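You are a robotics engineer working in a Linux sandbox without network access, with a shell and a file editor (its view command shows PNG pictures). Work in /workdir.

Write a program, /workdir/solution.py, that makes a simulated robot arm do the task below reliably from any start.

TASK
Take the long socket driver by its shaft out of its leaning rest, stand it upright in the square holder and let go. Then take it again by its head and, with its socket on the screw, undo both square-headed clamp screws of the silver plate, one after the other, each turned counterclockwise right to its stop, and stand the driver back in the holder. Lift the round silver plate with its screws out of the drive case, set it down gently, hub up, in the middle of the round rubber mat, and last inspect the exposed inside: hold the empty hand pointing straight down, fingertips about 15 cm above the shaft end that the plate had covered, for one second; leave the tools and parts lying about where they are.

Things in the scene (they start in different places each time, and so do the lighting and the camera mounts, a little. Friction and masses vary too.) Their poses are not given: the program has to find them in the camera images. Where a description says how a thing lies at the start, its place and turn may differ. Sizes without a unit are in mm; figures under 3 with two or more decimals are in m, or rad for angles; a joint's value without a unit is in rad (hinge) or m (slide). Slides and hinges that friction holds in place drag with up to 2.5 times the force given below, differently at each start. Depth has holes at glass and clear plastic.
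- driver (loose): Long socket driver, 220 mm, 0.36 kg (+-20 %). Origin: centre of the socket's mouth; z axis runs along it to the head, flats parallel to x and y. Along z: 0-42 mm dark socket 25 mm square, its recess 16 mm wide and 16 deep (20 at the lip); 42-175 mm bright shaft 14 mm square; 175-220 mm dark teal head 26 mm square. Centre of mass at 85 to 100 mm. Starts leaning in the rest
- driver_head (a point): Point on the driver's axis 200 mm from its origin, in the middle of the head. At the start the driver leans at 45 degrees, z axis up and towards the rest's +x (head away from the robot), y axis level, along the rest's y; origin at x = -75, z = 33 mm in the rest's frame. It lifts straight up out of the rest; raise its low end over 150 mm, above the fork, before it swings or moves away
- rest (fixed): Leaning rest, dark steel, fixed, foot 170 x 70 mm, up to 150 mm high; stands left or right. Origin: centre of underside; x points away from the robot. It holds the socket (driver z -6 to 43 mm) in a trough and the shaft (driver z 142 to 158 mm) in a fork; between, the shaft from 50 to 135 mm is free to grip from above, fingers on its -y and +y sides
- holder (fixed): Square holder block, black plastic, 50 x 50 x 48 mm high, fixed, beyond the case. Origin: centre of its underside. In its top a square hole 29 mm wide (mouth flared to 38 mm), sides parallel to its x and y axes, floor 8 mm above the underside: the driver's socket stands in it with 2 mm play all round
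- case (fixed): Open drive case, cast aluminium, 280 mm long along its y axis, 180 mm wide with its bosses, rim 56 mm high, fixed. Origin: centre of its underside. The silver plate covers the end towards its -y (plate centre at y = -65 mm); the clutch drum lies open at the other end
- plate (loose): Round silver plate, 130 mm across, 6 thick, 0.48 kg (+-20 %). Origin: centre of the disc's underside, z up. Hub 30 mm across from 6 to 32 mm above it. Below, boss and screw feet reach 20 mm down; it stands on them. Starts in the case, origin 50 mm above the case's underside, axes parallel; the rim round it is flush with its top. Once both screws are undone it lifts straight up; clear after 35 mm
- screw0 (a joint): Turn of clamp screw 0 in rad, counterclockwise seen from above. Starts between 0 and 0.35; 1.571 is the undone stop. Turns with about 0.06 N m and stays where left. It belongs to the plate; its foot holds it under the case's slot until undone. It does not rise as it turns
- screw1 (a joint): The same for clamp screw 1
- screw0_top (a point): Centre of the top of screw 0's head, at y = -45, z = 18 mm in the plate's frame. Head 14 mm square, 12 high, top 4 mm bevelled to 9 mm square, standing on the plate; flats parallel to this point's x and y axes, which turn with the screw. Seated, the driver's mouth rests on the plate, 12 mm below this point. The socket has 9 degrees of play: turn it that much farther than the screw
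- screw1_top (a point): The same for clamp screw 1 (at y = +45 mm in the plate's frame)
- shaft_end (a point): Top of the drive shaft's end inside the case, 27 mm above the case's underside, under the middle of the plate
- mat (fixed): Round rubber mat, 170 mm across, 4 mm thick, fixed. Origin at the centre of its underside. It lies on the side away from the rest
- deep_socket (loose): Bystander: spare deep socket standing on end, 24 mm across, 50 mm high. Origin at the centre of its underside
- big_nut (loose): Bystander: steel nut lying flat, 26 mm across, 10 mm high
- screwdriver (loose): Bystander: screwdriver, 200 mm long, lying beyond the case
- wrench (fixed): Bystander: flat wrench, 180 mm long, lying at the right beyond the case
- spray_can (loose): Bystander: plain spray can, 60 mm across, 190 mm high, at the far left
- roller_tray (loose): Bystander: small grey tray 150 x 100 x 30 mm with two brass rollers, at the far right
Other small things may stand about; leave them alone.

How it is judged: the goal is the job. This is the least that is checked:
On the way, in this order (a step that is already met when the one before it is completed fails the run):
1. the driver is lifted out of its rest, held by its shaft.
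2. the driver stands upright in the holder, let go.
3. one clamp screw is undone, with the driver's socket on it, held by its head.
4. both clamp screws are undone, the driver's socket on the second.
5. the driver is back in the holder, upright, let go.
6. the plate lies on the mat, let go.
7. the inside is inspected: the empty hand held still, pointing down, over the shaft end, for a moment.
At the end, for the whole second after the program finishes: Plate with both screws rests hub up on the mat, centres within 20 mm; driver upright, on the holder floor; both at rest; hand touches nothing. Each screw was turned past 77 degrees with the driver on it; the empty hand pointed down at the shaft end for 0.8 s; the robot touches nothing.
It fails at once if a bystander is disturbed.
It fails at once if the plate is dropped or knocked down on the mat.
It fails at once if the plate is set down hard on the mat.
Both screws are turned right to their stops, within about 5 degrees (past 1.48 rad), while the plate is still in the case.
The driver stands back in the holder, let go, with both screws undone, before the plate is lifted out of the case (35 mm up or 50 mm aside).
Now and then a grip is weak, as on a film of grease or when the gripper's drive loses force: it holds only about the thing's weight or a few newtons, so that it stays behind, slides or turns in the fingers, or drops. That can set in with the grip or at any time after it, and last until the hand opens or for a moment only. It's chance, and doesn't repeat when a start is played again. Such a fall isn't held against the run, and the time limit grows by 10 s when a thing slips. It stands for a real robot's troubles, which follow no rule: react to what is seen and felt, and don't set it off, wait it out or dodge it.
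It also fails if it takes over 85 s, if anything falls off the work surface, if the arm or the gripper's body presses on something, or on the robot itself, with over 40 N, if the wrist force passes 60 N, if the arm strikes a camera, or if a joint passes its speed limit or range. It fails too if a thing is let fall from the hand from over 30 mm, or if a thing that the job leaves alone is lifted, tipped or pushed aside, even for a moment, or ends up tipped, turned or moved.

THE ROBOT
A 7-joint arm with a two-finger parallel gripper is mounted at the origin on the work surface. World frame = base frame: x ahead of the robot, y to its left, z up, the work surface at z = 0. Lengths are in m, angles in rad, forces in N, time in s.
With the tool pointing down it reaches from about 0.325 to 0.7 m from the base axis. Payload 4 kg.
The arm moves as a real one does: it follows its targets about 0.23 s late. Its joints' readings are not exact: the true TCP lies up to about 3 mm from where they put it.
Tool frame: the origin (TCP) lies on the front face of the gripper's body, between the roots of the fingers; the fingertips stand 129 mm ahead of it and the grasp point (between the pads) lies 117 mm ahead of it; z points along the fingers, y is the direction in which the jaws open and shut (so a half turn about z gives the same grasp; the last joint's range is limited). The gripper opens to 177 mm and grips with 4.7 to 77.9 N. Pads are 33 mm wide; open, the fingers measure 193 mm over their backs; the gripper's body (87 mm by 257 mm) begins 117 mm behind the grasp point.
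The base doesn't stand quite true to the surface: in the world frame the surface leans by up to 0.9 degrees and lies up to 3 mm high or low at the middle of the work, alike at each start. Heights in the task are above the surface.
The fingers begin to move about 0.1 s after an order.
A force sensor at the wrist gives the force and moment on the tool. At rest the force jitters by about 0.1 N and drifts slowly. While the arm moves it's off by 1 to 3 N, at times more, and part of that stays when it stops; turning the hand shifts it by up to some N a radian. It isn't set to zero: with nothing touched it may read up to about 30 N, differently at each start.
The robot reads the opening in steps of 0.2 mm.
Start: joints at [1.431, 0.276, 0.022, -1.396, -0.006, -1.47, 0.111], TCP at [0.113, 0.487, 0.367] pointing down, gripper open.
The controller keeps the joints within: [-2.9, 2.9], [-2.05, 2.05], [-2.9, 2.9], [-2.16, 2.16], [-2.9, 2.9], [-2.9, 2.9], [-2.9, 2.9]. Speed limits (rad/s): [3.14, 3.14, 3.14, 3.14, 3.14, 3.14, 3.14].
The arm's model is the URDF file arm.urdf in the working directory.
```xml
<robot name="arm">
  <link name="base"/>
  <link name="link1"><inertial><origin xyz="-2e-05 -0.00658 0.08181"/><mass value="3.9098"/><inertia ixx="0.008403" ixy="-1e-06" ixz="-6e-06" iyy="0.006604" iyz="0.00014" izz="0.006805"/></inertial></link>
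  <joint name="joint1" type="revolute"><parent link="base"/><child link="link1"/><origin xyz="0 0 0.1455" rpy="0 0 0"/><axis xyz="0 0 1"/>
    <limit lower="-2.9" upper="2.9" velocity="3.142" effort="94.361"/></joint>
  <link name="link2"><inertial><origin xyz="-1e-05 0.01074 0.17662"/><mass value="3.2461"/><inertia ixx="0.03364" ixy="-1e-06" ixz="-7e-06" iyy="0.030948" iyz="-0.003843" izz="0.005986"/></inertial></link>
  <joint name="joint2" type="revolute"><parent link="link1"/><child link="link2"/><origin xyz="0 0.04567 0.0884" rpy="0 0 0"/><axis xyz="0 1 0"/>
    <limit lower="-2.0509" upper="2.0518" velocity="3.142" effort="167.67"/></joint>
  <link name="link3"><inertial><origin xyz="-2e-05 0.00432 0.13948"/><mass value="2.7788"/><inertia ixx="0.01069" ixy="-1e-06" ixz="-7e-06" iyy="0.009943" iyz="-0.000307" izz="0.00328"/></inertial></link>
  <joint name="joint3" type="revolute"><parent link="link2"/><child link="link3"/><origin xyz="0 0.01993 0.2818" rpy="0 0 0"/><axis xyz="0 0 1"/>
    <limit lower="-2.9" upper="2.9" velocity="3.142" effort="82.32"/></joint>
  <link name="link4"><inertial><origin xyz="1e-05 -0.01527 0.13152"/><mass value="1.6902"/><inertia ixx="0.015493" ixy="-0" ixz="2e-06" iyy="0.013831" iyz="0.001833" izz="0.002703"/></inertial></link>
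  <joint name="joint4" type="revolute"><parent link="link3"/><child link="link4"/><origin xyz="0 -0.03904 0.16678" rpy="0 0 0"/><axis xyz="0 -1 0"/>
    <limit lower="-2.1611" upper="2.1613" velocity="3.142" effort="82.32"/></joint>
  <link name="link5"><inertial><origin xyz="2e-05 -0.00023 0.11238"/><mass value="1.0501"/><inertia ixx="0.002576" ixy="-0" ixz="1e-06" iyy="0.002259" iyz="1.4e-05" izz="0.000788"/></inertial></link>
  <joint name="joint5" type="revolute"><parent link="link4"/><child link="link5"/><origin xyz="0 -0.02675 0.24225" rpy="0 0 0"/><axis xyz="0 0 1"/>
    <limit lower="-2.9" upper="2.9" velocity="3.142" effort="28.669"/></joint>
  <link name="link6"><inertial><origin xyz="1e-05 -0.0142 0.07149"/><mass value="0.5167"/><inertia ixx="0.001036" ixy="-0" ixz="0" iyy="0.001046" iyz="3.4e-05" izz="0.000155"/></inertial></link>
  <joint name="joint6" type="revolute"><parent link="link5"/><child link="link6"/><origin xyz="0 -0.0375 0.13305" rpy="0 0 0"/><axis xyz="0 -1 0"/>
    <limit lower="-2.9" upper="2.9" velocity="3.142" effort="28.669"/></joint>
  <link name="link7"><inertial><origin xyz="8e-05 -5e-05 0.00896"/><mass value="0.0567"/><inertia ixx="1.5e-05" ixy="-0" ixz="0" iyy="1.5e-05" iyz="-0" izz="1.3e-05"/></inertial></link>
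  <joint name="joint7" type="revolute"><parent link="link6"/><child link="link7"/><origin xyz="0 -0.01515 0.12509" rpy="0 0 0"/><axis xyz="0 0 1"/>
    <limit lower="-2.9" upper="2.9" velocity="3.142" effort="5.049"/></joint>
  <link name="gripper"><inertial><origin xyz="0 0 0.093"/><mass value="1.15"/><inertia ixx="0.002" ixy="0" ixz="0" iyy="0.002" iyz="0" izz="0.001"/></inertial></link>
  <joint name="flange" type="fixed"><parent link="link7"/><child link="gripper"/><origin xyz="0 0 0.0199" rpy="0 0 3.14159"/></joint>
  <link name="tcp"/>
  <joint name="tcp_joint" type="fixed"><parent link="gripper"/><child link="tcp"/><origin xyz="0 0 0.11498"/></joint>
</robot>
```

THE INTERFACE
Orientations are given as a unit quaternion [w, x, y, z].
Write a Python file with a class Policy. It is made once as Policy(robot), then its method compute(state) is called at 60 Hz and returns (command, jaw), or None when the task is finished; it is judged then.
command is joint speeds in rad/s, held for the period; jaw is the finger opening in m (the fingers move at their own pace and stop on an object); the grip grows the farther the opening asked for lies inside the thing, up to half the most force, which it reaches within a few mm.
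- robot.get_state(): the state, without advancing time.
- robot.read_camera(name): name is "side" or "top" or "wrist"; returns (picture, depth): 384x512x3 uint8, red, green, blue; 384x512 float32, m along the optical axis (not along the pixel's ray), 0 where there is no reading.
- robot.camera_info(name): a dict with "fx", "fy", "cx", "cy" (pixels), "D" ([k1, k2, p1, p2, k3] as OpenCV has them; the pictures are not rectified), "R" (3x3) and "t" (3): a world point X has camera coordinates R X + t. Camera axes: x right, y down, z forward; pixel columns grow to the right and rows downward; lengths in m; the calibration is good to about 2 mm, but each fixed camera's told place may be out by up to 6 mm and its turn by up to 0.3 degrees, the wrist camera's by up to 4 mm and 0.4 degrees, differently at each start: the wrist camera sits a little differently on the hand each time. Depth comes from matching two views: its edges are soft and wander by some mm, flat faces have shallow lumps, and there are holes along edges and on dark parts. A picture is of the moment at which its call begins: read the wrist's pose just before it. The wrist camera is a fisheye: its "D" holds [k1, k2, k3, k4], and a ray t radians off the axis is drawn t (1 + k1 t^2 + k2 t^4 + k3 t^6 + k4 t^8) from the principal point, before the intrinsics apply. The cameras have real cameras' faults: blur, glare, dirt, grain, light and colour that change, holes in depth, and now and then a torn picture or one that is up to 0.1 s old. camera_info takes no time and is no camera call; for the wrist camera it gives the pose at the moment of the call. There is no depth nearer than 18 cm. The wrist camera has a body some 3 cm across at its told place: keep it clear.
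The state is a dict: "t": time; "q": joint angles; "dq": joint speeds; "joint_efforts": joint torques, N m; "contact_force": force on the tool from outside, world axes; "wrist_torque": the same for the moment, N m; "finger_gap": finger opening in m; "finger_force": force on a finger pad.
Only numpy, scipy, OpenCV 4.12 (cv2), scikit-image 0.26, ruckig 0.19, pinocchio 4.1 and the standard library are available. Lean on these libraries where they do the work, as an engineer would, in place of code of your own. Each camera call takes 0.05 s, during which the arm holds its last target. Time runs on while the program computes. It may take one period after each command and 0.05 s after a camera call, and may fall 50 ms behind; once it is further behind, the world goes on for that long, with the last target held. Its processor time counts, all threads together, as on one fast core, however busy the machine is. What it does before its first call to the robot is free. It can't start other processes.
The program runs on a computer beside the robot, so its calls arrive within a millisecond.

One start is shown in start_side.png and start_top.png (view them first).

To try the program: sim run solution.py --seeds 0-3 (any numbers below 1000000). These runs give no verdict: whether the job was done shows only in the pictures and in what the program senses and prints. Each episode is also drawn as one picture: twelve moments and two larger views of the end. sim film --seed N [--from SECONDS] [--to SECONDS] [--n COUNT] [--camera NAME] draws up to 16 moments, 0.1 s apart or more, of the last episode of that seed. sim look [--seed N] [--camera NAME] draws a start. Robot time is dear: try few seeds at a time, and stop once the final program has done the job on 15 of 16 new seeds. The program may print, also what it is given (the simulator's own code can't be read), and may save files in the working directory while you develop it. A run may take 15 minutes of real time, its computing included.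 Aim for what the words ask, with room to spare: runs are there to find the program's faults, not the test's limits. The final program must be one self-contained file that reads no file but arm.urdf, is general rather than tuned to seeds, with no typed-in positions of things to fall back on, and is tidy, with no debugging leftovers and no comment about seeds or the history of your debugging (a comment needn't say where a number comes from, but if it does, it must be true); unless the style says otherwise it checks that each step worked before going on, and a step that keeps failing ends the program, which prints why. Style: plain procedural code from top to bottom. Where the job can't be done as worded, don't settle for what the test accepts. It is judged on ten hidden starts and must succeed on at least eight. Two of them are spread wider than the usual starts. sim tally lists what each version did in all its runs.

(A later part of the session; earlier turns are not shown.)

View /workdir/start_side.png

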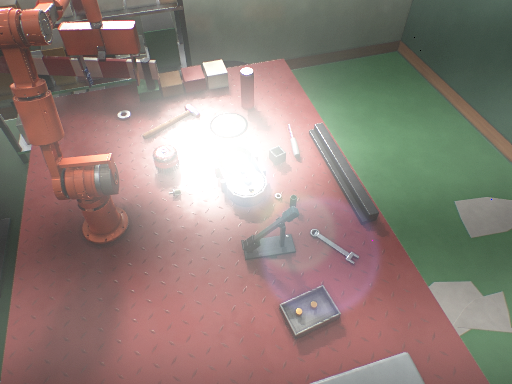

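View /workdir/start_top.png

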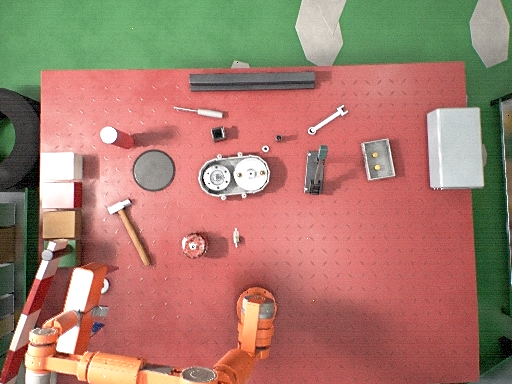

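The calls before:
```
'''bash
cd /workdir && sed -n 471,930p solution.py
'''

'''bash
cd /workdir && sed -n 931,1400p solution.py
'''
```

```text

def distance_map(xy):
    return length(MAP_XY - xy)


def mapped_obstacles(centre):
    """Tops of the mapped things around a place, without those right at it."""
    around = (scene.heights > 0.02) & (distance_map(centre) > 0.045) & (distance_map(centre) < 0.5)
    return np.c_[MAP_XY[around], scene.heights[around]][::2]


def match_shape(heights, shape, size, yaws, allowed):
    """Place and yaw at which a shape's heights best fit a map."""
    n = int(size / CELL)
    u, v = np.mgrid[-n:n + 1, -n:n + 1] * CELL
    best = (np.inf,)
    for yaw in np.radians(yaws):
        model, weight = shape(np.cos(yaw) * u + np.sin(yaw) * v, np.cos(yaw) * v - np.sin(yaw) * u)
        model, weight = model.astype(np.float32), (weight / weight.sum()).astype(np.float32)
        misfit = (cv2.filter2D(heights ** 2, -1, weight) - 2 * cv2.filter2D(heights, -1, weight * model)
                  + (weight * model ** 2).sum())
        misfit[~allowed] = np.inf
        cell = np.unravel_index(misfit.argmin(), misfit.shape)
        if misfit[cell] < best[0]:
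            best = (misfit[cell], MAP_XY[cell], yaw)
    return best[1:]


def case_shape(x, y):
    from_plate, from_spine = np.hypot(x, y), np.hypot(x, y - np.clip(y, 0, 0.13))
    parts = [from_plate < 0.013, from_plate < 0.068, np.hypot(x, y - 0.13) < 0.05, from_spine < 0.072]
    return np.select(parts, [0.078, PLATE_TOP, 0.043, 0.03], 0), from_spine < 0.1


def holder_shape(x, y):
    out = np.maximum(abs(x), abs(y))
    return np.select([out < 0.014, out < 0.026], [0.015, 0.04], 0), out < 0.04


def leaning_driver_shape(x, y):
    ridge, beside = abs(y) < 0.006, (abs(y) > 0.028) & (abs(y) < 0.04)
    return np.where(ridge, 0.11 + x, 0), (abs(x) < 0.07) & (ridge | beside)


def match_holder(heights):
    beyond = (MAP_XY[..., 0] > scene.plate[0] + 0.04) & (distance_map(scene.plate) < 0.35) & (distance_map(0) < 0.8)
    return match_shape(heights, holder_shape, 0.06, [-30, 0, 30], beyond)[0]


def survey_from_above():
    scene.top, scene.side = photograph("top"), photograph("side", 1)
    middle = MAP_XY.mean(axis=(0, 1))
    rig.surface = plane_pose(fit_surface(points_of(scene.top), middle, 0.35), middle) * shift(*-middle)
    scene.heights = height_map(points_of(scene.top))
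    in_reach = (distance_map(0) > 0.3) & (distance_map(0) < 0.78)
    yaws = np.arange(-48, 49, 8)
    scene.plate, scene.plate_yaw = match_shape(scene.heights, case_shape, 0.24, yaws, in_reach)
    scene.holder = match_holder(scene.heights)
    scene.rest, scene.rest_yaw = match_shape(scene.heights, leaning_driver_shape, 0.09, yaws, in_reach)


# ================================================================ finding the mat
def mat_evidence(view):
    """For each map cell, how well a dull disc of the mat's size stands out around it (up to 1)."""
    red, green, blue = sample(view, view.picture, level_plane(MAP_XY, 0.004)).transpose(2, 0, 1)
    slopes = np.gradient(cv2.GaussianBlur(1.3 * red - 0.5 * (green + blue), (0, 0), 1.2))
    norm = np.hypot(*slopes) + 1.0
    offsets = np.mgrid[-26:27, -26:27] * CELL
    radius = np.hypot(*offsets) + 1e-9
    ring = np.exp(-0.5 * ((radius - MAT_RADIUS) / 0.003) ** 2)
    return sum(cv2.filter2D(slope / norm, -1, (ring * offset / radius / ring.sum()).astype(np.float32))
               for slope, offset in zip(slopes, offsets))


def find_mat(view):
    """The mat's centre, picked by all three cameras and placed by the wrist's; None if unclear."""
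    close, top, side = (mat_evidence(each) for each in (view, scene.top, scene.side))
    votes = sum(ndimage.maximum_filter(each, 5) for each in (close, top, side))
    flat = ndimage.uniform_filter(scene.heights, 25) < 0.012
    away = (MAP_XY[..., 1] - scene.plate[1]) * (scene.rest[1] - scene.plate[1]) < 0
    votes[~(flat & away)] = 0
    if votes.max() < 1.0:
        return None
    around = distance_map(MAP_XY[np.unravel_index(votes.argmax(), votes.shape)]) < 0.03
    best = close * around if close[around].max() > 0.5 else (top + side) * around
    return MAP_XY[best > 0.9 * best.max()].mean(axis=0)


# ================================================================ measuring the plate and the holder
def outline(view, heights, centre, size, level, plane):
    """Places, taken to lie at height plane, of the largest blob near centre that stands above level."""
    xy = np.mgrid[-size:size:0.0005, -size:size:0.0005].transpose(1, 2, 0) + centre
    blobs, count = ndimage.label(ndimage.binary_fill_holes(sample(view, heights, level_plane(xy, plane)) > level))
    if count == 0:
        return np.zeros((0, 2))
    return xy[blobs == 1 + np.bincount(blobs.ravel())[1:].argmax()]


def width_of(places):
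    return np.sqrt(len(places)) * 0.0005


def squareness(places):
    """Complex number whose angle is four times the yaw of a square blob."""
    spokes = (places - places.mean(axis=0)) @ [1, 1j]
    return -np.mean(spokes ** 4 / (np.abs(spokes) ** 2 + 1e-12))


def screw_place(centre, yaw, index):
    return centre + (2 * index - 1) * SCREW_RADIUS * np.array([-np.sin(yaw), np.cos(yaw)])


def measure_plate(view):
    """Centre and yaw of the plate in the case, and its screws' squareness; None if unclear."""
    heights, centre = height_image(view), scene.plate
    for size in (0.035, 0.025):
        hub = outline(view, heights, centre, size, SCREW_TOP + 0.004, HUB_TOP - 0.005)
        if not 0.021 < width_of(hub) < 0.033:
            return None
        centre = hub.mean(axis=0)
    places, squares = [], []
    for index in (0, 1):
        place = screw_place(centre, scene.plate_yaw, index)
        for size in (0.018, 0.013):
            head = outline(view, heights, place, size, PLATE_TOP + 0.005, PLATE_TOP + 0.0065)
            if not 0.009 < width_of(head) < 0.02:
                return None
            place = head.mean(axis=0)
        places.append(place)
        squares.append(squareness(head))
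    across = places[1] - places[0]
    if abs(length(across) - 2 * SCREW_RADIUS) > 0.004:
        return None
    return (centre + sum(places)) / 3, bearing(across) - np.pi / 2, np.array(squares)


def fingertip_depth(view):
    """How far beyond the grasp point the fingers' outline ends, with the mount as it is believed."""
    points = apply(hand_at(view.q).inverse(), points_of(view))
    eye = rig.mount.translation
    tips = []
    for side in (-1, 1):
        finger = points[(abs(points[:, 0]) < 0.03) & (abs(side * points[:, 1] - view.gap / 2 - 0.005) < 0.02)
                        & (points[:, 2] > -0.06) & (points[:, 2] < 0.03)]
        middle = finger[(finger[:, 2] > -0.035) & (finger[:, 2] < -0.008)]
        if len(middle) < 100:
            continue
        flank = np.percentile(middle[:, 0], 90)
        on_pad = abs(middle[:, 0] - flank + 0.017) < 0.011
        if on_pad.sum() < 20:
            continue
        rays = finger - eye
        entry = np.maximum((flank - eye[0]) / rays[:, 0], (np.median(middle[on_pad, 1]) - eye[1]) / rays[:, 1])
        hits = eye + rays * entry[:, None]
        tips.append(np.percentile(hits[abs(hits[:, 0] - flank + 0.015) < 0.013, 2], 97))
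    return np.mean(tips) if tips else TIP_OUTLINE


def calibrate(views):
    """Correct the camera's mount and the surface from two views of the plate half a turn apart."""
    planes = np.array([fit_surface(points_of(view), scene.plate, 0.22) for view in views])
    to_hand = hand_at(views[0].q).rotation.T
    lean = (planes[0] - planes[1]) / 2
    rig.mount = turn(*to_hand @ [-lean[1], lean[0], 0]) * rig.mount
    rig.surface = rig.surface * plane_pose(planes.mean(axis=0), scene.plate) * shift(*-scene.plate)
    plates = [measure_plate(view) for view in views]
    if any(plate is None for plate in plates):
        return False
    rig.mount = shift(*to_hand @ np.r_[(plates[1][0] - plates[0][0]) / 2, 0]) * rig.mount
    scene.plate, scene.plate_yaw, squares = ((first + second) / 2 for first, second in zip(*plates))
    scene.screw_turns = np.clip(nearest_alike(np.angle(squares) / 4 - scene.plate_yaw, 0.175), 0, 0.35)
    return True


def measure_holder(view):
    heights, centre = height_image(view), scene.holder
    for size in (0.055, 0.04):
        block = outline(view, heights, centre, size, HOLDER_TOP / 2, HOLDER_TOP)
        if not 0.046 < width_of(block) < 0.055:
            return False
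        centre = block.mean(axis=0)
    scene.holder, scene.holder_yaw = centre, np.angle(squareness(block)) / 4
    return True


def plate_around(points, xy):
    """Pose of the plate's top face, x along its screws, if its hub is near xy; else None."""
    points = points[length(points[:, :2] - xy) < 0.1]
    ring = points[length(points[:, :2] - xy) < 0.04]
    for _ in range(4):
        if len(ring) < 150:
            return None
        plane, share = fit_plane(ring, xy, (0.06, 0.015, 0.008, 0.005, 0.003, 0.0025))
        face = plane_pose(plane, xy)
        local = apply(face.inverse(), points)
        hub = local[(abs(local[:, 2] - (HUB_TOP - PLATE_TOP)) < 0.004) & (length(local[:, :2]) < 0.035)]
        if len(hub) < 30 or share < 0.3:
            return None
        face = face * shift(*hub[:, :2].mean(axis=0))
        xy, local = face.translation[:2], apply(face.inverse(), points)
        radius = length(local[:, :2])
        ring = points[(radius > 0.025) & (radius < 0.055) & (abs(local[:, 2]) < 0.03)]
    on_face = local[(abs(local[:, 2]) < 0.003) & (radius > 0.025) & (radius < 0.06)]
    around = np.mean(np.histogram(np.arctan2(on_face[:, 1], on_face[:, 0]), 12, (-np.pi, np.pi))[0] > 5)
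    screws = local[(abs(local[:, 2] - 0.01) < 0.004) & (abs(radius - SCREW_RADIUS) < 0.009)]
    if share < 0.7 or around < 0.45 or len(screws) < 10 or not 0.005 < hub[:, :2].std(axis=0).mean() < 0.01:
        return None
    return face * turn(z=np.angle(np.sum((screws[:, :2] @ [1, 1j]) ** 2)) / 2)


def find_plate(view, expected):
    """The plate, lying hub up in a view: near expected, or where things are new since the start."""
    points = scene_points(view, 0.03)
    points = points[points[:, 2] > 0.012]
    risen = ndimage.uniform_filter(1.0 * (height_map(points, fill=False) > scene.heights + 0.008), 15)
    places = MAP_XY[::4, ::4][risen[::4, ::4] > 0.4]
    for xy in [expected, *places[np.argsort(-risen[::4, ::4][risen[::4, ::4] > 0.4])][:40], scene.shaft_end]:
        plate = plate_around(points, xy)
        if plate is not None:
            return plate
    return None


# ================================================================ measuring the driver
def driver_misfit(driver, points, eye):
    """Distance of each point from those faces of the driver that are turned to the camera."""
    inverse = driver.inverse()
    local, eye = apply(inverse, points), apply(inverse, eye)
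    distances = []
    for half, start, end in DRIVER_BOXES:
        low, high = np.array([-half, -half, start]), np.array([half, half, end])
        outside = np.hstack([low - local, local - high])
        facing = np.concatenate([low - eye, eye - high]) > 0
        distances.append(np.hypot(length(np.maximum(outside, 0)), np.minimum(outside[:, facing].max(axis=1, initial=-1), 0)))
    return np.min(distances, axis=0)


def seen_through(view, driver):
    """Share of the driver's body, at a supposed pose, through which the camera sees farther things."""
    probes = apply(driver, [[(x * (half - 0.004), y * (half - 0.004), z) for x, y in ((1, 0), (-1, 0), (0, 1), (0, -1))]
                            for half, start, end in DRIVER_BOXES for z in np.arange(start + 0.004, end - 0.003, 0.004)])
    seen = sample(view, view.depth, probes, cv2.INTER_NEAREST)
    return np.mean(seen > apply(camera_pose(view).inverse(), probes)[..., 2] + 0.008)


def fit_driver(view, points, guess, freedoms, least_cover):
    """Fit the driver to points; the columns of freedoms are its allowed twists about its middle.

    Returns a score that compares fits to the same points, and the pose. The score is zero if less
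    than the share least_cover of the driver's length is seen, if the camera sees through it,
    or if it leaves most of the points around it unexplained.
    """
    def pose_for(amounts):
        return guess * shift(z=0.11) * pin.exp6(freedoms @ amounts) * shift(z=-0.11)

    eye = camera_pose(view).translation
    local = apply(guess.inverse(), points)
    points = points[(length(local[:, :2]) < 0.05) & (abs(local[:, 2] - 0.11) < 0.16)]
    amounts = np.zeros(freedoms.shape[1])
    for band in (0.012, 0.006, 0.003):
        near = points[driver_misfit(pose_for(amounts), points, eye) < 1.5 * band]
        near = near[::1 + len(near) // 500]
        if len(near) < 30:
            return 0, guess
        amounts = optimize.least_squares(
            lambda a: np.r_[driver_misfit(pose_for(a), near, eye), 0.1 * a], amounts,
            loss="cauchy", f_scale=band / 2, max_nfev=12, xtol=1e-3, ftol=1e-3).x
    driver = pose_for(amounts)
    misfit = driver_misfit(driver, points, eye)
    closeness = np.maximum(1 - (misfit / 0.003) ** 2, 0)
    explained = np.sum(misfit < 0.003) / max(np.sum(misfit < 0.015), 1)
    along = apply(driver.inverse(), points[closeness > 0])[:, 2]
    cover = np.mean(np.histogram(along, 22, (0, DRIVER_LENGTH))[0] >= 3)
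    clash = seen_through(view, driver)
    return closeness.sum() * (1 - clash) ** 4 * (cover > least_cover and clash < 0.08 and explained > 0.5), driver


def best_fit(view, points, guesses, freedoms, least_cover=0.35):
    score, driver = max((fit_driver(view, points, guess, freedoms, least_cover) for guess in guesses),
                        key=lambda fit: fit[0], default=(0, None))
    return driver if score else None


def find_rod(points):
    """Middle, direction and points of the straight rod that holds most of the points; None if none."""
    points = points[::1 + len(points) // 1500]
    if len(points) < 50:
        return None
    best, rod = 0, None
    for a, b in np.random.default_rng(0).choice(points, (400, 2)):
        if 0.05 < length(b - a) < 0.23:
            axis = (b - a) / length(b - a)
            along = (points - (a + b) / 2) @ axis
            near = (length(np.cross(points - a, axis)) < 0.014) & (abs(along) < 0.2)
            filled = np.sqrt(np.histogram(along[near], 40, (-0.2, 0.2))[0]).sum()
            if filled > best:
                best, rod = filled, points[near]
    if rod is None:
        return None
    middle = rod.mean(axis=0)
    axis = np.linalg.svd(rod - middle, full_matrices=False)[2][0]
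    return middle, axis * np.copysign(1, axis[2]), rod


def find_leaning_driver(view):
    points = scene_points(view, 0.03)
    x, y, z = apply(upright(scene.rest, 0, scene.rest_yaw).inverse(), points).T
    rod = find_rod(points[(abs(x) < 0.14) & (abs(y) < 0.06) & (z > 0.06) & (abs(z - x - 0.11) < 0.07)])
    if rod is None:
        return None
    guess = shift(*rod[0]) * turn(z=bearing(rod[1])) * turn(y=np.pi / 4) * shift(x=0.009)
    guess = guess * shift(z=(REST_MOUTH - guess.translation[2]) * np.sqrt(2))
    freedoms = np.c_[np.eye(6)[:, :3], np.r_[0, 0, 0, 10 * guess.rotation[2]]]
    return best_fit(view, points[points[:, 2] > 0.03], [guess], freedoms, 0.7)


def find_held_driver(view):
    """The driver's pose in the hand, in which it can slide and swing between the pads; None if unclear."""
    hand = hand_at(view.q)
    points = scene_points(view)
    local = apply(hand.inverse(), points)
    points = points[(abs(local[:, 1]) < 0.016) & (length(local) < 0.24)]
    x, y, z = scene.in_hand.rotation
    freedoms = np.c_[np.r_[x, 0, 0, 0], np.r_[z, 0, 0, 0], np.r_[0, 0, 0, 10 * y]]
    driver = best_fit(view, points, [hand * scene.in_hand], freedoms)
    if driver is None or length(hand.actInv(driver).translation - scene.in_hand.translation) > 0.004:
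        guesses = [hand * turn(y=swing) * scene.in_hand * shift(z=slide)
                   for swing in np.radians([0, -15, 15, -30, 30, -50, 50]) for slide in (0, -0.02, 0.02)]
        driver = best_fit(view, points, guesses, freedoms)
    return None if driver is None else hand.actInv(driver)


def find_standing_driver(view, xy, floor):
    """Pose of the driver if it stands upright on a floor near xy, from the top of its head; else None."""
    top = floor + DRIVER_LENGTH
    points = scene_points(view)
    points = points[(length(points[:, :2] - xy) < 0.025) & (abs(points[:, 2] - top) < 0.02)]
    if len(points) < 50 or abs(np.percentile(points[:, 2], 70) - top) > 0.006:
        return None
    head = outline(view, height_image(view), xy, 0.03, top - 0.013, top - 0.006)
    if not 0.022 < width_of(head) < 0.031:
        return None
    return upright(head.mean(axis=0), floor, np.angle(squareness(head)) / 4)


def tealness(view, driver, z):
    patch = apply(driver, [[(x, y, z + dz) for x in (-0.006, 0.006) for y in (-0.006, 0.006)]
                           for dz in np.linspace(-0.012, 0.012, 7)])
    red, green, blue = sample(view, view.picture, patch).mean(axis=(0, 1))
    return (green - red) / (red + green + blue + 30)


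def find_lying_driver(view, guess):
    """The driver lying anywhere in a view, among the points that are new since the start; None if unseen."""
    points = scene_points(view, 0.04)
    points = points[(points[:, 2] > 0.006) & (points[:, 2] < 0.22) & (length(points[:, :2]) < 0.95)
                    & (abs(points[:, 1]) < 0.6)]
    before = ndimage.maximum_filter(scene.heights, 2)
    before[distance_map(scene.rest) < 0.11] = 0.006
    new = points[points[:, 2] > before[cells_of(points)] + 0.006]
    guesses = [guess]
    rod = find_rod(new)
    if rod is not None:
        middle, axis, on_rod = rod
        low, high = np.percentile((on_rod - middle) @ axis, [1, 99])
        guesses += [pointing_along(middle + start * axis - [0, 0, 0.008], axis) * turn(z=roll)
                    for start in (low, high - DRIVER_LENGTH) for roll in (0, np.pi / 4)]
    freedoms = np.diag([1, 1, 1, 10, 10, 40.0])
    driver = best_fit(view, new, guesses, freedoms, 0.5)
    if driver is None or abs(driver.rotation[2, 2]) > 0.95:
        return None
    if tealness(view, driver, 0.022) > tealness(view, driver, 0.198):
        driver = driver * shift(z=DRIVER_LENGTH) * turn(y=np.pi)
    return best_fit(view, points, [driver], freedoms, 0.7)


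def find_driver_stand(view):
    """Place, floor height and rough yaw of the driver if its head towers over everything; else None."""
    points = scene_points(view, 0.02)
    points = points[(points[:, 2] > 0.212) & (points[:, 2] < 0.295) & (length(points[:, :2] - scene.plate) < 0.35)]
    if len(points) < 40:
        return None
    top = np.median(points[points[:, 2] > np.percentile(points[:, 2], 80) - 0.004], axis=0)
    floor = min((0, HOLDER_FLOOR, PLATE_TOP, SCREW_TOP), key=lambda z: abs(z + DRIVER_LENGTH - top[2]))
    if length(top[:2] - scene.holder) < 0.025 and floor < PLATE_TOP:
        return top[:2], HOLDER_FLOOR, scene.holder_yaw
    return top[:2], floor, 0.0


# ================================================================ the job: survey
def survey():
    """Find the things, calibrate the wrist camera, and measure the plate, the screws and the holder."""
    yield from wait(0.1)
    survey_from_above()
    fingers = photograph("wrist", 3)
    rig.mount = hand_at(fingers.q).actInv(rig.surface.actInv(told_pose(fingers.info)))
    rig.mount = shift(z=np.clip(TIP_OUTLINE - fingertip_depth(fingers), -0.005, 0.005)) * rig.mount
    rig.jaw = 0.11
    route, side = [pointing_down(scene.plate, TRAVEL, scene.plate_yaw + np.pi / 2)], 1
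    for _ in range(3):
        first, between, second = (pointing_down(scene.plate, 0.115, scene.plate_yaw + side * quarters * np.pi / 2)
                                  for quarters in (1, 0, -1))
        yield from travel(*route, first)
        views = [(yield from look(3))]
        yield from travel(between, second)
        views.append((yield from look(3)))
        if calibrate(views):
            break
        route, side = [], -side
    else:
        raise Failure("the plate and its screws are not seen")
    scene.shaft_end, scene.case_yaw = scene.plate, scene.plate_yaw
    for _ in range(3):
        yield from travel(pointing_down(scene.holder - [rig.mount.translation[0], 0], 0.115, 0))
        view = yield from look()
        if measure_holder(view):
            break
        scene.holder = match_holder(height_map(scene_points(view)))
    else:
        raise Failure("the holder is not seen")
    for each in (*views, view):
        add_to_map(each)
    say("measured the plate, its screws and the holder")


# ================================================================ the job: driver by its shaft
def holder_yaw_for(in_hand):
    """The driver's yaw in the holder that suits a grasp best; None if the hand cannot put it there."""
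    obstacles, options = mapped_obstacles(scene.holder), []
    for yaw in scene.holder_yaw + np.pi / 2 * np.arange(-2, 2):
        low, high = (upright(scene.holder, z, yaw) * in_hand.inverse() for z in (0, HOLDER_TOP + 0.02))
        if reachable(low, at_height(high, LOW_TRAVEL)):
            room = clearance(low, obstacles)
            if room > 0.005:
                options.append((length(easy_joints(high) - START_Q * [0, 1, 1, 1, 1, 1, 0]) + 0.03 / room, yaw))
    return min(options)[1] if options else None


def shaft_grasp(driver, slant=np.pi / 4, along=SHAFT_GRIP):
    """The hand on the shaft, its fingers at the angle slant from the direction of the socket."""
    return driver * shift(z=along) * turn(y=-slant) * turn(x=np.pi)


def plan_shaft_grasp(view, driver):
    """A free grasp of a lying driver's shaft, if possible one that can stand it in the holder."""
    in_rest = apply(scene.in_rest.inverse() * driver, [[0, 0, 0], [0, 0, DRIVER_LENGTH]])
    if length(in_rest[:, :2]).max() < 0.012:
        return shift(z=-0.003) * shaft_grasp(driver)
    points = scene_points(view, 0.025)
    local = apply(driver.inverse(), points)
    off_axis = length(local - np.clip(local, 0, [0, 0, DRIVER_LENGTH]))
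    obstacles = points[(points[:, 2] > 0.007) & (off_axis > 0.021) & (off_axis < 0.4)]
    obstacles = obstacles[::1 + len(obstacles) // 4000]
    thick_ends = [(side * half, 0, z) for half, start, end in DRIVER_BOXES[::2] for side in (-1, 1)
                  for z in (start, (start + end) / 2, end)]
    awkward = None
    for slant, along, rise, flip in itertools.product(np.radians([45, 58, 72, 88, 105, 120, 135]),
                                                      (SHAFT_GRIP, 0.115, 0.08, 0.132, 0.064, 0.152),
                                                      (0, 0.006, 0.012), (0, np.pi)):
        if awkward is not None and slant > np.pi / 2:
```

```text
            break
        hand = shaft_grasp(driver, slant, along) * turn(z=flip)
        lowest = apply(hand, [(x, 0, TIP) for x in (-0.017, 0.017)])[:, 2].min()
        rise = max(rise, 0.003 - lowest)
        deep_enough = lowest + rise < hand.translation[2] - 0.004
        hand = shift(z=rise) * hand
        x, _, z = apply(hand.actInv(driver), thick_ends).T
        ends_are_free = np.all((abs(x) > 0.02) | (z > TIP + 0.003)) and z.min() > -0.108
        if (deep_enough and ends_are_free and reachable(hand, at_height(hand, TRAVEL))
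                and clearance(hand, obstacles, [FINGERTIP_BOX]) > 0.001 and clearance(hand, obstacles) > 0.006):
            if holder_yaw_for(hand.actInv(driver)) is not None:
                return hand
            awkward = awkward or hand
    if awkward is None:
        raise Failure("the driver lies where it cannot be grasped")
    return awkward


def lay_driver_down():
    """Lay an awkwardly held driver on a free patch, where it can be taken with a better grasp."""
    room = ndimage.distance_transform_edt(ndimage.median_filter(scene.heights, 3) < 0.01) * CELL
    patches = MAP_XY[::6, ::6][((room > 0.05) & (abs(distance_map(0) - 0.52) < 0.12)
                                & (abs(MAP_XY[..., 1]) < 0.42))[::6, ::6]]
    here = hand_at(rig.q)
    for xy in patches[np.argsort(length(patches - here.translation[:2]))]:
        obstacles = mapped_obstacles(xy)
        for heading in yaw_of(here * scene.in_hand * turn(y=-np.pi / 2)) + np.radians([0, 45, -45, 90, -90, 135, -135]):
            driver = upright(xy, HEAD_WIDTH / 2, heading) * turn(y=np.pi / 2) * shift(z=-0.11)
            if (driver * scene.in_hand.inverse()).rotation[2, 2] > 0:
                driver = driver * turn(z=np.pi)
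            spine = apply(driver, [(0, 0, z) for z in np.linspace(0, DRIVER_LENGTH, 8)])
            hands = [hand_for(driver), shaft_grasp(pointing_along(driver.translation, driver.rotation[:, 2]))]
            if room[cells_of(spine)].min() > 0.035 and all(
                    reachable(hand, at_height(hand, TRAVEL)) and clearance(hand, obstacles) > 0.02 for hand in hands):
                yield from travel(at_height(hands[0], TRAVEL), shift(z=0.015) * hands[0], pace=0.7)
                yield from wait(0.2)
                yield from lower_until_contact(0.025, speed=0.03, give=0)
                yield from set_jaw(SHAFT_OPENING)
                raise Slip("it was laid down for a better grasp")
    raise Failure("the driver can neither be stood in the holder nor laid down")


def take_by_shaft(driver, hand):
    """From up high, grasp the driver's shaft at a hand pose and lift it clear of everything."""
    rig.jaw = SHAFT_OPENING
    yield from travel(at_height(hand, TRAVEL), shift(z=0.04) * hand)
    if not (yield from move(hand, limit=10)) and length(hand_now().translation - hand.translation) > 0.005:
        raise Slip("the fingers met something beside the shaft")
    yield from wait(0.1)
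    yield from grip(SHAFT_WIDTH)
    seen = hand_now().actInv(driver)
    axis = seen.rotation[:, 2]
    scene.in_hand = hand.actInv(driver)
    scene.in_hand.translation = (seen.translation + 0.1 * (axis - scene.in_hand.rotation[:, 2])) * [1, 0, 1]
    yield from lift(TRAVEL - hand.translation[2], pace=0.75)
    say("holding the driver by its shaft")


def take_from_rest():
    rig.jaw = 0.07
    yield from travel(at_height(hand_at(rig.q), TRAVEL), pointing_down(scene.rest, TRAVEL, scene.rest_yaw))
    for _ in range(3):
        view = yield from look()
        driver = find_leaning_driver(view)
        if driver is not None:
            break
    else:
        raise Failure("the driver is not seen in its rest")
    add_to_map(view)
    head = distance_map(apply(driver, [0, 0, HEAD_GRIP])[:2]) < 0.045
    scene.heights[head] = np.minimum(scene.heights[head], REST_TOP)
    scene.in_rest = driver
    yield from take_by_shaft(driver, plan_shaft_grasp(view, driver))


def check_held_driver():
    """Measure the driver in the hand; True if it is not where it was thought to be."""
    seen = find_held_driver((yield from look()))
    if seen is None:
        say("the driver is not seen clearly in the hand")
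        return False
    moved = length(seen.translation - scene.in_hand.translation)
    scene.in_hand = seen
    if moved > 0.004:
        say(f"the driver has shifted in the fingers, its mouth by {moved * 1000:.0f} mm")
    return moved > 0.004


def seat_driver(xy, yaw, top, floor, speed):
    """Bring the socket's mouth down on a floor past an obstacle's top, searching around if it jams."""
    search = [(0, 0, 0), (0, 0, 0.2), (0, 0, -0.2), (0.003, 0, 0), (-0.003, 0, 0), (0, 0.003, 0), (0, -0.003, 0)]
    for dx, dy, spin in search:
        above = upright(xy + [dx, dy], top + 0.008, yaw + spin)
        for _ in range(3):
            if length(pin.log6(hand_at(rig.q).actInv(hand_for(above))).vector) > 0.0003:
                yield from travel(hand_for(above))
            if not (yield from check_held_driver()):
                break
        yield from travel(hand_for(above), pace=2)
        if not (yield from lower_until_contact(top + 0.008 - floor + 0.007, speed, give=0.002)):
            yield from check_held_driver()
        driver = hand_now() * scene.in_hand
        if driver.translation[2] < floor + 0.004:
            return
        say(f"the socket jams {(driver.translation[2] - floor) * 1000:.0f} mm short")
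        yield from travel(hand_for(at_height(driver, top + 0.008)))
    raise Failure("the socket does not go home")


def stand_in_holder():
    """Carry the held driver to the holder, stand it in it and let go."""
    if rig.held == SHAFT_WIDTH:
        for _ in range(3):
            yaw = holder_yaw_for(scene.in_hand)
            if yaw is None:
                yield from lay_driver_down()
            yield from travel(highest(at_height(hand_for(upright(scene.holder, 0, yaw)), LOW_TRAVEL), TRAVEL), pace=0.6)
            if not (yield from check_held_driver()):
                break
        route = []
    else:
        yaw = nearest_alike(scene.holder_yaw, bearing(scene.holder))
        here = (hand_at(rig.q) * scene.in_hand).translation[:2]
        route = [hand_for(upright(0.8 * scene.holder + 0.2 * here, CARRY, yaw))]
    yield from travel(*route, hand_for(upright(scene.holder, HOLDER_TOP + 0.02, yaw)), pace=0.75)
    yield from seat_driver(scene.holder, yaw, HOLDER_TOP + 0.012, HOLDER_FLOOR, speed=0.045)
    yield from set_jaw(0.06)
    scene.stood = True
    say("stood the driver in the holder")


# ================================================================ the job: driver by its head
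def head_grasp():
    """The hand relative to the driver; it leans outwards if the holder is too far to reach otherwise."""
    yaw = nearest_alike(scene.holder_yaw, bearing(scene.holder))
    for lean in np.radians([0, 4, 8, 12, 16, 20]):
        grasp = shift(z=HEAD_GRIP) * turn(y=-lean) * turn(x=np.pi)
        if reachable(upright(scene.holder, 0.08, yaw) * grasp):
            return grasp
    raise Failure("the holder is out of reach")


def see_standing_driver(xy, floor, yaw):
    """Hover over the driver's head and check that it stands there; its pose."""
    yaw = nearest_alike(yaw, bearing(xy))
    hover = upright(xy, floor + 0.058, yaw) * head_grasp()
    rig.jaw = 0.12
    yield from travel(*back_away(hover.translation[2]), hover)
    for _ in range(2):
        driver = find_standing_driver((yield from look()), xy, floor)
        if driver is not None:
            return upright(driver.translation[:2], floor, nearest_alike(yaw_of(driver), yaw))
    raise Slip("the driver does not stand where it should")


def take_by_head(driver):
    rig.jaw = 0.05
    scene.in_hand = head_grasp().inverse()
    if not (yield from move(hand_for(driver), limit=12)):
        raise Slip("the fingers met the driver's head")
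    yield from wait(0.1)
    yield from grip(HEAD_WIDTH)
    yield from lift(0.062, pace=0.75)
    say("holding the driver by its head")


def holds_head_well():
    """Whether the grip is firm and the driver, seated on a screw, sits straight in the fingers."""
    off = head_grasp() * scene.in_hand
    return (not grip_is_weak() and length(apply(off, [0, 0, HEAD_GRIP]) - [0, 0, HEAD_GRIP]) < 0.006
            and length(pin.log3(off.rotation)) < 0.12
            and (hand_now() * scene.in_hand).translation[2] > PLATE_TOP - 0.004)


def renew_grip():
    """With the driver standing on a screw, open the fingers and take its head afresh."""
    say("taking a fresh grip")
    yield from check_held_driver()
    driver = hand_now() * scene.in_hand
    yield from set_jaw(0.045)
    scene.in_hand = head_grasp().inverse()
    yield from travel(hand_for(upright(driver.translation[:2], PLATE_TOP, yaw_of(driver))))
    yield from grip(HEAD_WIDTH)


def turn_to_stop(index, locked):
    """Turn the seated driver up to its screw's stop. Returns the driver's turn, and if the stop was felt.

    locked is the driver's yaw at the screw's zero. The plate is loose and turns along beyond the stop,
    which shows as a small step in the torque; so the driver presses it down and creeps at the end.
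    """
    driver = hand_at(rig.q) * scene.in_hand
    xy, seat = driver.translation[:2], (hand_now() * scene.in_hand).translation[2]
    angle = nearest_alike(yaw_of(driver) - locked, 1.0, 2 * np.pi)
    sink, rate, torques, felt = 0.0, 0.0, [], False
    while True:
        rate += np.clip((0.27 if angle > np.pi / 2 - 0.1 else 1.4) - rate, -5 * DT, 5 * DT)
        angle += rate * DT
        sink = np.clip(sink + 0.0012 * DT * (PRESS - (force() - rig.free_force)[2]), -0.003, 0.006)
        yield from step(joints_for(hand_for(upright(xy, seat - sink, locked + angle)), rig.q))
        now = hand_now() * scene.in_hand
        turned = nearest_alike(yaw_of(now) - locked, 1.0, 2 * np.pi)
        if grip_is_weak() or rig.state["finger_gap"] > HEAD_WIDTH + 0.002 or now.translation[2] < seat - 0.004:
            felt = False
            break
        scene.screw_turns[index] = np.clip(turned - LOADED_PLAY, scene.screw_turns[index], np.pi / 2)
        torques.append(twist_torque())
        extra = torques[-1] - np.median(torques[-30:])
        beyond = turned - LOADED_PLAY - np.pi / 2
        felt = felt or (extra > 0.045 and beyond > -0.05)
        if (felt and beyond > 0.01) or beyond > 0.1 or extra > 0.7:
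            break
    rig.q = joints_for(hand_for(upright(xy, now.translation[2], locked + turned)), rig.q)
    yield from travel(hand_for(upright(xy, now.translation[2] + 0.0005, locked + turned - LOADED_PLAY)), pace=1.3)
    return turned, felt


def measure_plate_again():
    """With the driver held by its head, look past it at the plate, which may have moved in the case."""
    beside = 2 * screw_place(scene.plate, scene.plate_yaw, 1) - scene.plate
    yield from travel(hand_for(upright(beside, CARRY, scene.plate_yaw - np.pi / 2)), pace=0.75)
    for _ in range(3):
        plate = measure_plate((yield from look(3)))
        if plate is not None:
            scene.plate, scene.plate_yaw, scene.plate_known = *plate[:2], True
            return
    raise Failure("the plate and its screws are no longer seen")


def undo_screw(index):
    """With the driver held by its head, seat its socket on a screw, turn that to its stop and lift off."""
    for _ in range(3):
        if not scene.plate_known:
            yield from measure_plate_again()
        place = screw_place(scene.plate, scene.plate_yaw, index)
        locked = scene.plate_yaw - np.pi / 2
        yaw = locked + scene.screw_turns[index]
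        yield from travel(hand_for(upright(place, CARRY, yaw)), hand_for(upright(place, SCREW_TOP + 0.012, yaw)), pace=0.7)
        yield from seat_driver(place, yaw, SCREW_TOP + 0.004, PLATE_TOP, speed=0.03)
        for _ in range(3):
            if not holds_head_well():
                yield from renew_grip()
            turned, felt = yield from turn_to_stop(index, locked)
            if felt or holds_head_well():
                break
        if felt:
            scene.screws_left.remove(index)
        yield from lift(CARRY - PLATE_TOP, pace=0.75)
        if not felt:
            yield from measure_plate_again()
            reached = locked + turned - LOADED_PLAY - (scene.plate_yaw - np.pi / 2)
            scene.screw_turns[index] = min(reached, np.pi / 2)
            if reached < np.pi / 2 - 0.03:
                continue
            scene.screws_left.remove(index)
        say(f"screw {index} is at its stop, as {'felt' if felt else 'seen'}, the driver at {np.degrees(turned):.0f} degrees")
        return
    raise Failure(f"screw {index} does not come to its stop")


def recover_driver():
    """Let go and find the driver. Returns where it stands, or None once it is held by its shaft."""
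    last = hand_now().translation[:2]
    yield from set_jaw(rig.state["finger_gap"] + 0.022)
    route = back_away(LOOKOUT)
    for xy in (last, scene.plate, scene.rest, scene.plate - (scene.rest - scene.plate) * [0, 1]):
        xy = drawn_in(xy, 0.56)
        yield from travel(*route, pointing_down(xy, LOOKOUT, bearing(xy)))
        yield from set_jaw(0.13)
        view, route = (yield from look()), []
        stand = find_driver_stand(view)
        if stand is not None:
            return stand
        driver = find_lying_driver(view, scene.in_rest)
        if driver is not None:
            break
    else:
        raise Failure("the driver is lost")
    xy = drawn_in(apply(driver, [0, 0, DRIVER_LENGTH / 2])[:2], 0.64)
    yield from travel(pointing_down(xy, TRAVEL, bearing(xy)))
    view = yield from look(3)
    driver = find_lying_driver(view, driver) or driver
    driver = pointing_along(driver.translation, driver.rotation[:, 2])
    say("found the driver again")
    yield from take_by_shaft(driver, plan_shaft_grasp(view, driver))
    return None


def undo_screws():
    """All the work with the driver, picked up again from wherever a slip leaves it."""
    scene.screws_left, scene.stood, scene.plate_known, scene.in_rest = [1, 0], False, True, None
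    in_holder = (scene.holder, HOLDER_FLOOR, scene.holder_yaw)
    for _ in range(6):
        try:
            if rig.held:
                stands = None
                yield from check_held_driver()
            else:
                stands = yield from (recover_driver() if scene.in_rest else take_from_rest())
            while True:
                if stands is None:
                    yield from stand_in_holder()
                    stands = in_holder
                driver = yield from see_standing_driver(*stands)
                if stands[1] == HOLDER_FLOOR:
                    scene.stood = True
                    if not scene.screws_left:
                        return
                yield from take_by_head(driver)
                while scene.stood and scene.screws_left:
                    yield from undo_screw(scene.screws_left[0])
                stands = None
        except Slip as reason:
            say(f"slip of the driver: {reason}")
            scene.plate_known = False
    raise Failure("the driver keeps slipping")


# ================================================================ the job: plate
def best_hand(hands, centre):
    """The first reachable hand pose with ample room around it, or else the roomiest."""
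    standing = apply(upright(scene.holder, HOLDER_FLOOR, scene.holder_yaw),
                     list(itertools.product((-0.015, 0.015), (-0.015, 0.015), np.linspace(0.1, DRIVER_LENGTH, 7))))
    obstacles = np.r_[mapped_obstacles(centre), standing]
    rooms = []
    for hand in hands:
        rooms.append(clearance(hand, obstacles, HAND_BOXES[:3]) if reachable(hand) else 0)
        if rooms[-1] > 0.03:
            break
    if max(rooms) < 0.005:
        raise Failure("there is no room for the hand at the plate")
    return hands[int(np.argmax(rooms))]


def see_plate(xy):
    """Look down on a place, then on the case and the mat, until the plate is seen."""
    route, yaw = back_away(TRAVEL), yaw_of(hand_at(rig.q))
    for place in (xy, xy, scene.shaft_end, scene.mat):
        poses = [pointing_down(drawn_in(place, 0.66), TRAVEL + 0.015, heading) for heading in (yaw, 0)]
        yield from travel(*route, poses[0] if route and reachable(poses[0]) else poses[1])
        plate = find_plate((yield from look()), place)
        if plate is not None:
            return plate
        route = []
        yield from set_jaw(0.15)
    raise Failure("the plate is not seen lying hub up")


def take_plate(plate):
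    hands = [plate * turn(z=spin) * shift(z=TIP + 0.005 + 0.014 * abs(lean)) * turn(y=lean) * turn(x=np.pi)
             for lean in np.radians([0, 22, -22]) for spin in np.radians([0, 180, 25, -25, 155, -155])]
    hand = best_hand(hands, plate.translation[:2])
    rig.jaw = 0.055
    yield from travel(highest(hand * shift(z=-0.035), 0.21), hand * shift(z=-0.035))
    if not (yield from move(hand, limit=12)):
        raise Slip("the fingers met the plate")
    yield from wait(0.1)
    yield from grip(HUB_WIDTH)
    scene.in_hand = hand_now().actInv(plate)
    if length(plate.translation - np.r_[scene.shaft_end, PLATE_TOP]) < 0.008:
        square = nearest_alike(scene.case_yaw + np.pi / 2, yaw_of(plate), np.pi)
        yield from move(hand_for(upright(scene.shaft_end, plate.translation[2] + 0.001, square)), limit=15)
    yield from lift(max(0.15 - hand.translation[2], 0.05), pace=0.6)
    say("holding the plate")


def set_plate_on_mat():
    start = yaw_of(hand_at(rig.q) * scene.in_hand)
    spins = np.radians([0, 20, -20, 40, -40, 60, -60, 80, -80])
    hand = best_hand([hand_for(upright(scene.mat, PLATE_TOP_ON_MAT, start + spin)) for spin in spins], scene.mat)
    yield from travel(at_height(hand, hand_at(rig.q).translation[2]), shift(z=0.03) * hand, pace=0.65)
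    for _ in range(2):
        view = yield from look()
        plate = plate_around(scene_points(view), hand.translation[:2])
        if plate is not None:
            yaw = yaw_of(hand * scene.in_hand)
            plate = plate * turn(z=yaw - yaw_of(plate))
            scene.in_hand = hand_at(view.q).actInv(plate)
            hand = hand_for(upright(scene.mat, PLATE_TOP_ON_MAT, yaw))
            break
    yield from move(shift(z=0.009) * hand, pace=0.7, limit=8)
    yield from wait(0.15)
    if not (yield from lower_until_contact(0.025, speed=0.012, give=0)):
        raise Failure("the plate does not meet the mat")
    yield from set_jaw(0.07)
    say("set the plate down")


def move_plate():
    """Bring the plate from the case to the mat, picking it up again from wherever a slip leaves it."""
    rig.jaw = 0.12
    place = scene.plate
    for _ in range(3):
        yield from travel(pointing_down(place, TRAVEL + 0.015, 0))
        view = yield from look()
        scene.mat = find_mat(view)
        if scene.mat is not None:
            break
        place = scene.plate - [0, 0.2 * np.sign(scene.rest[1] - scene.plate[1])]
    else:
        raise Failure("the mat is not seen")
    plate = find_plate(view, scene.plate) or (yield from see_plate(scene.plate))
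    for _ in range(5):
        try:
            if not rig.held:
                yield from take_plate(plate)
            yield from set_plate_on_mat()
        except Slip as reason:
            say(f"slip of the plate: {reason}")
            if rig.held:
                continue
            yield from set_jaw(0.06)
        plate = yield from see_plate(hand_now().translation[:2])
        off = length(plate.translation - np.r_[scene.mat, PLATE_TOP_ON_MAT])
        if off < 0.01 and plate.rotation[2, 2] > 0.995:
            say(f"the plate lies {off * 1000:.0f} mm from the middle of the mat")
            return
    raise Failure("the plate does not come to lie on the mat")


def inspect():
    over = pointing_down(scene.shaft_end, SHAFT_END + 0.15 + TIP, yaw_of(hand_at(rig.q)))
    if not reachable(over):
        over = pointing_down(scene.shaft_end, SHAFT_END + 0.15 + TIP, 0)
    yield from travel(at_height(over, TRAVEL + 0.015), over)
    yield from look()
    yield from wait(1.3)
    say("inspected the inside of the case")


def job():
    try:
        yield from survey()
        yield from undo_screws()
        yield from move_plate()
        yield from inspect()
    except (Failure, Slip) as reason:
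        say(f"stopped: {reason}")


class Policy:
    def __init__(self, robot):
        rig.robot, rig.rays, rig.recent = robot, {}, []
        rig.surface = pin.SE3.Identity()
        rig.q, rig.sent = START_Q.copy(), START_Q.copy()
        rig.jaw, rig.held = 0.177, None
        self.steps = job()

    def compute(self, state):
        rig.state = state
        rig.recent = rig.recent[-11:] + [state]
        q = next(self.steps, None)
        if q is None:
            return None
        speeds = np.clip((q + LEAD * (q - rig.q) / DT - rig.sent) / DT, -2.8, 2.8)
        rig.q, rig.sent = q, rig.sent + speeds * DT
        return speeds, rig.jaw
```

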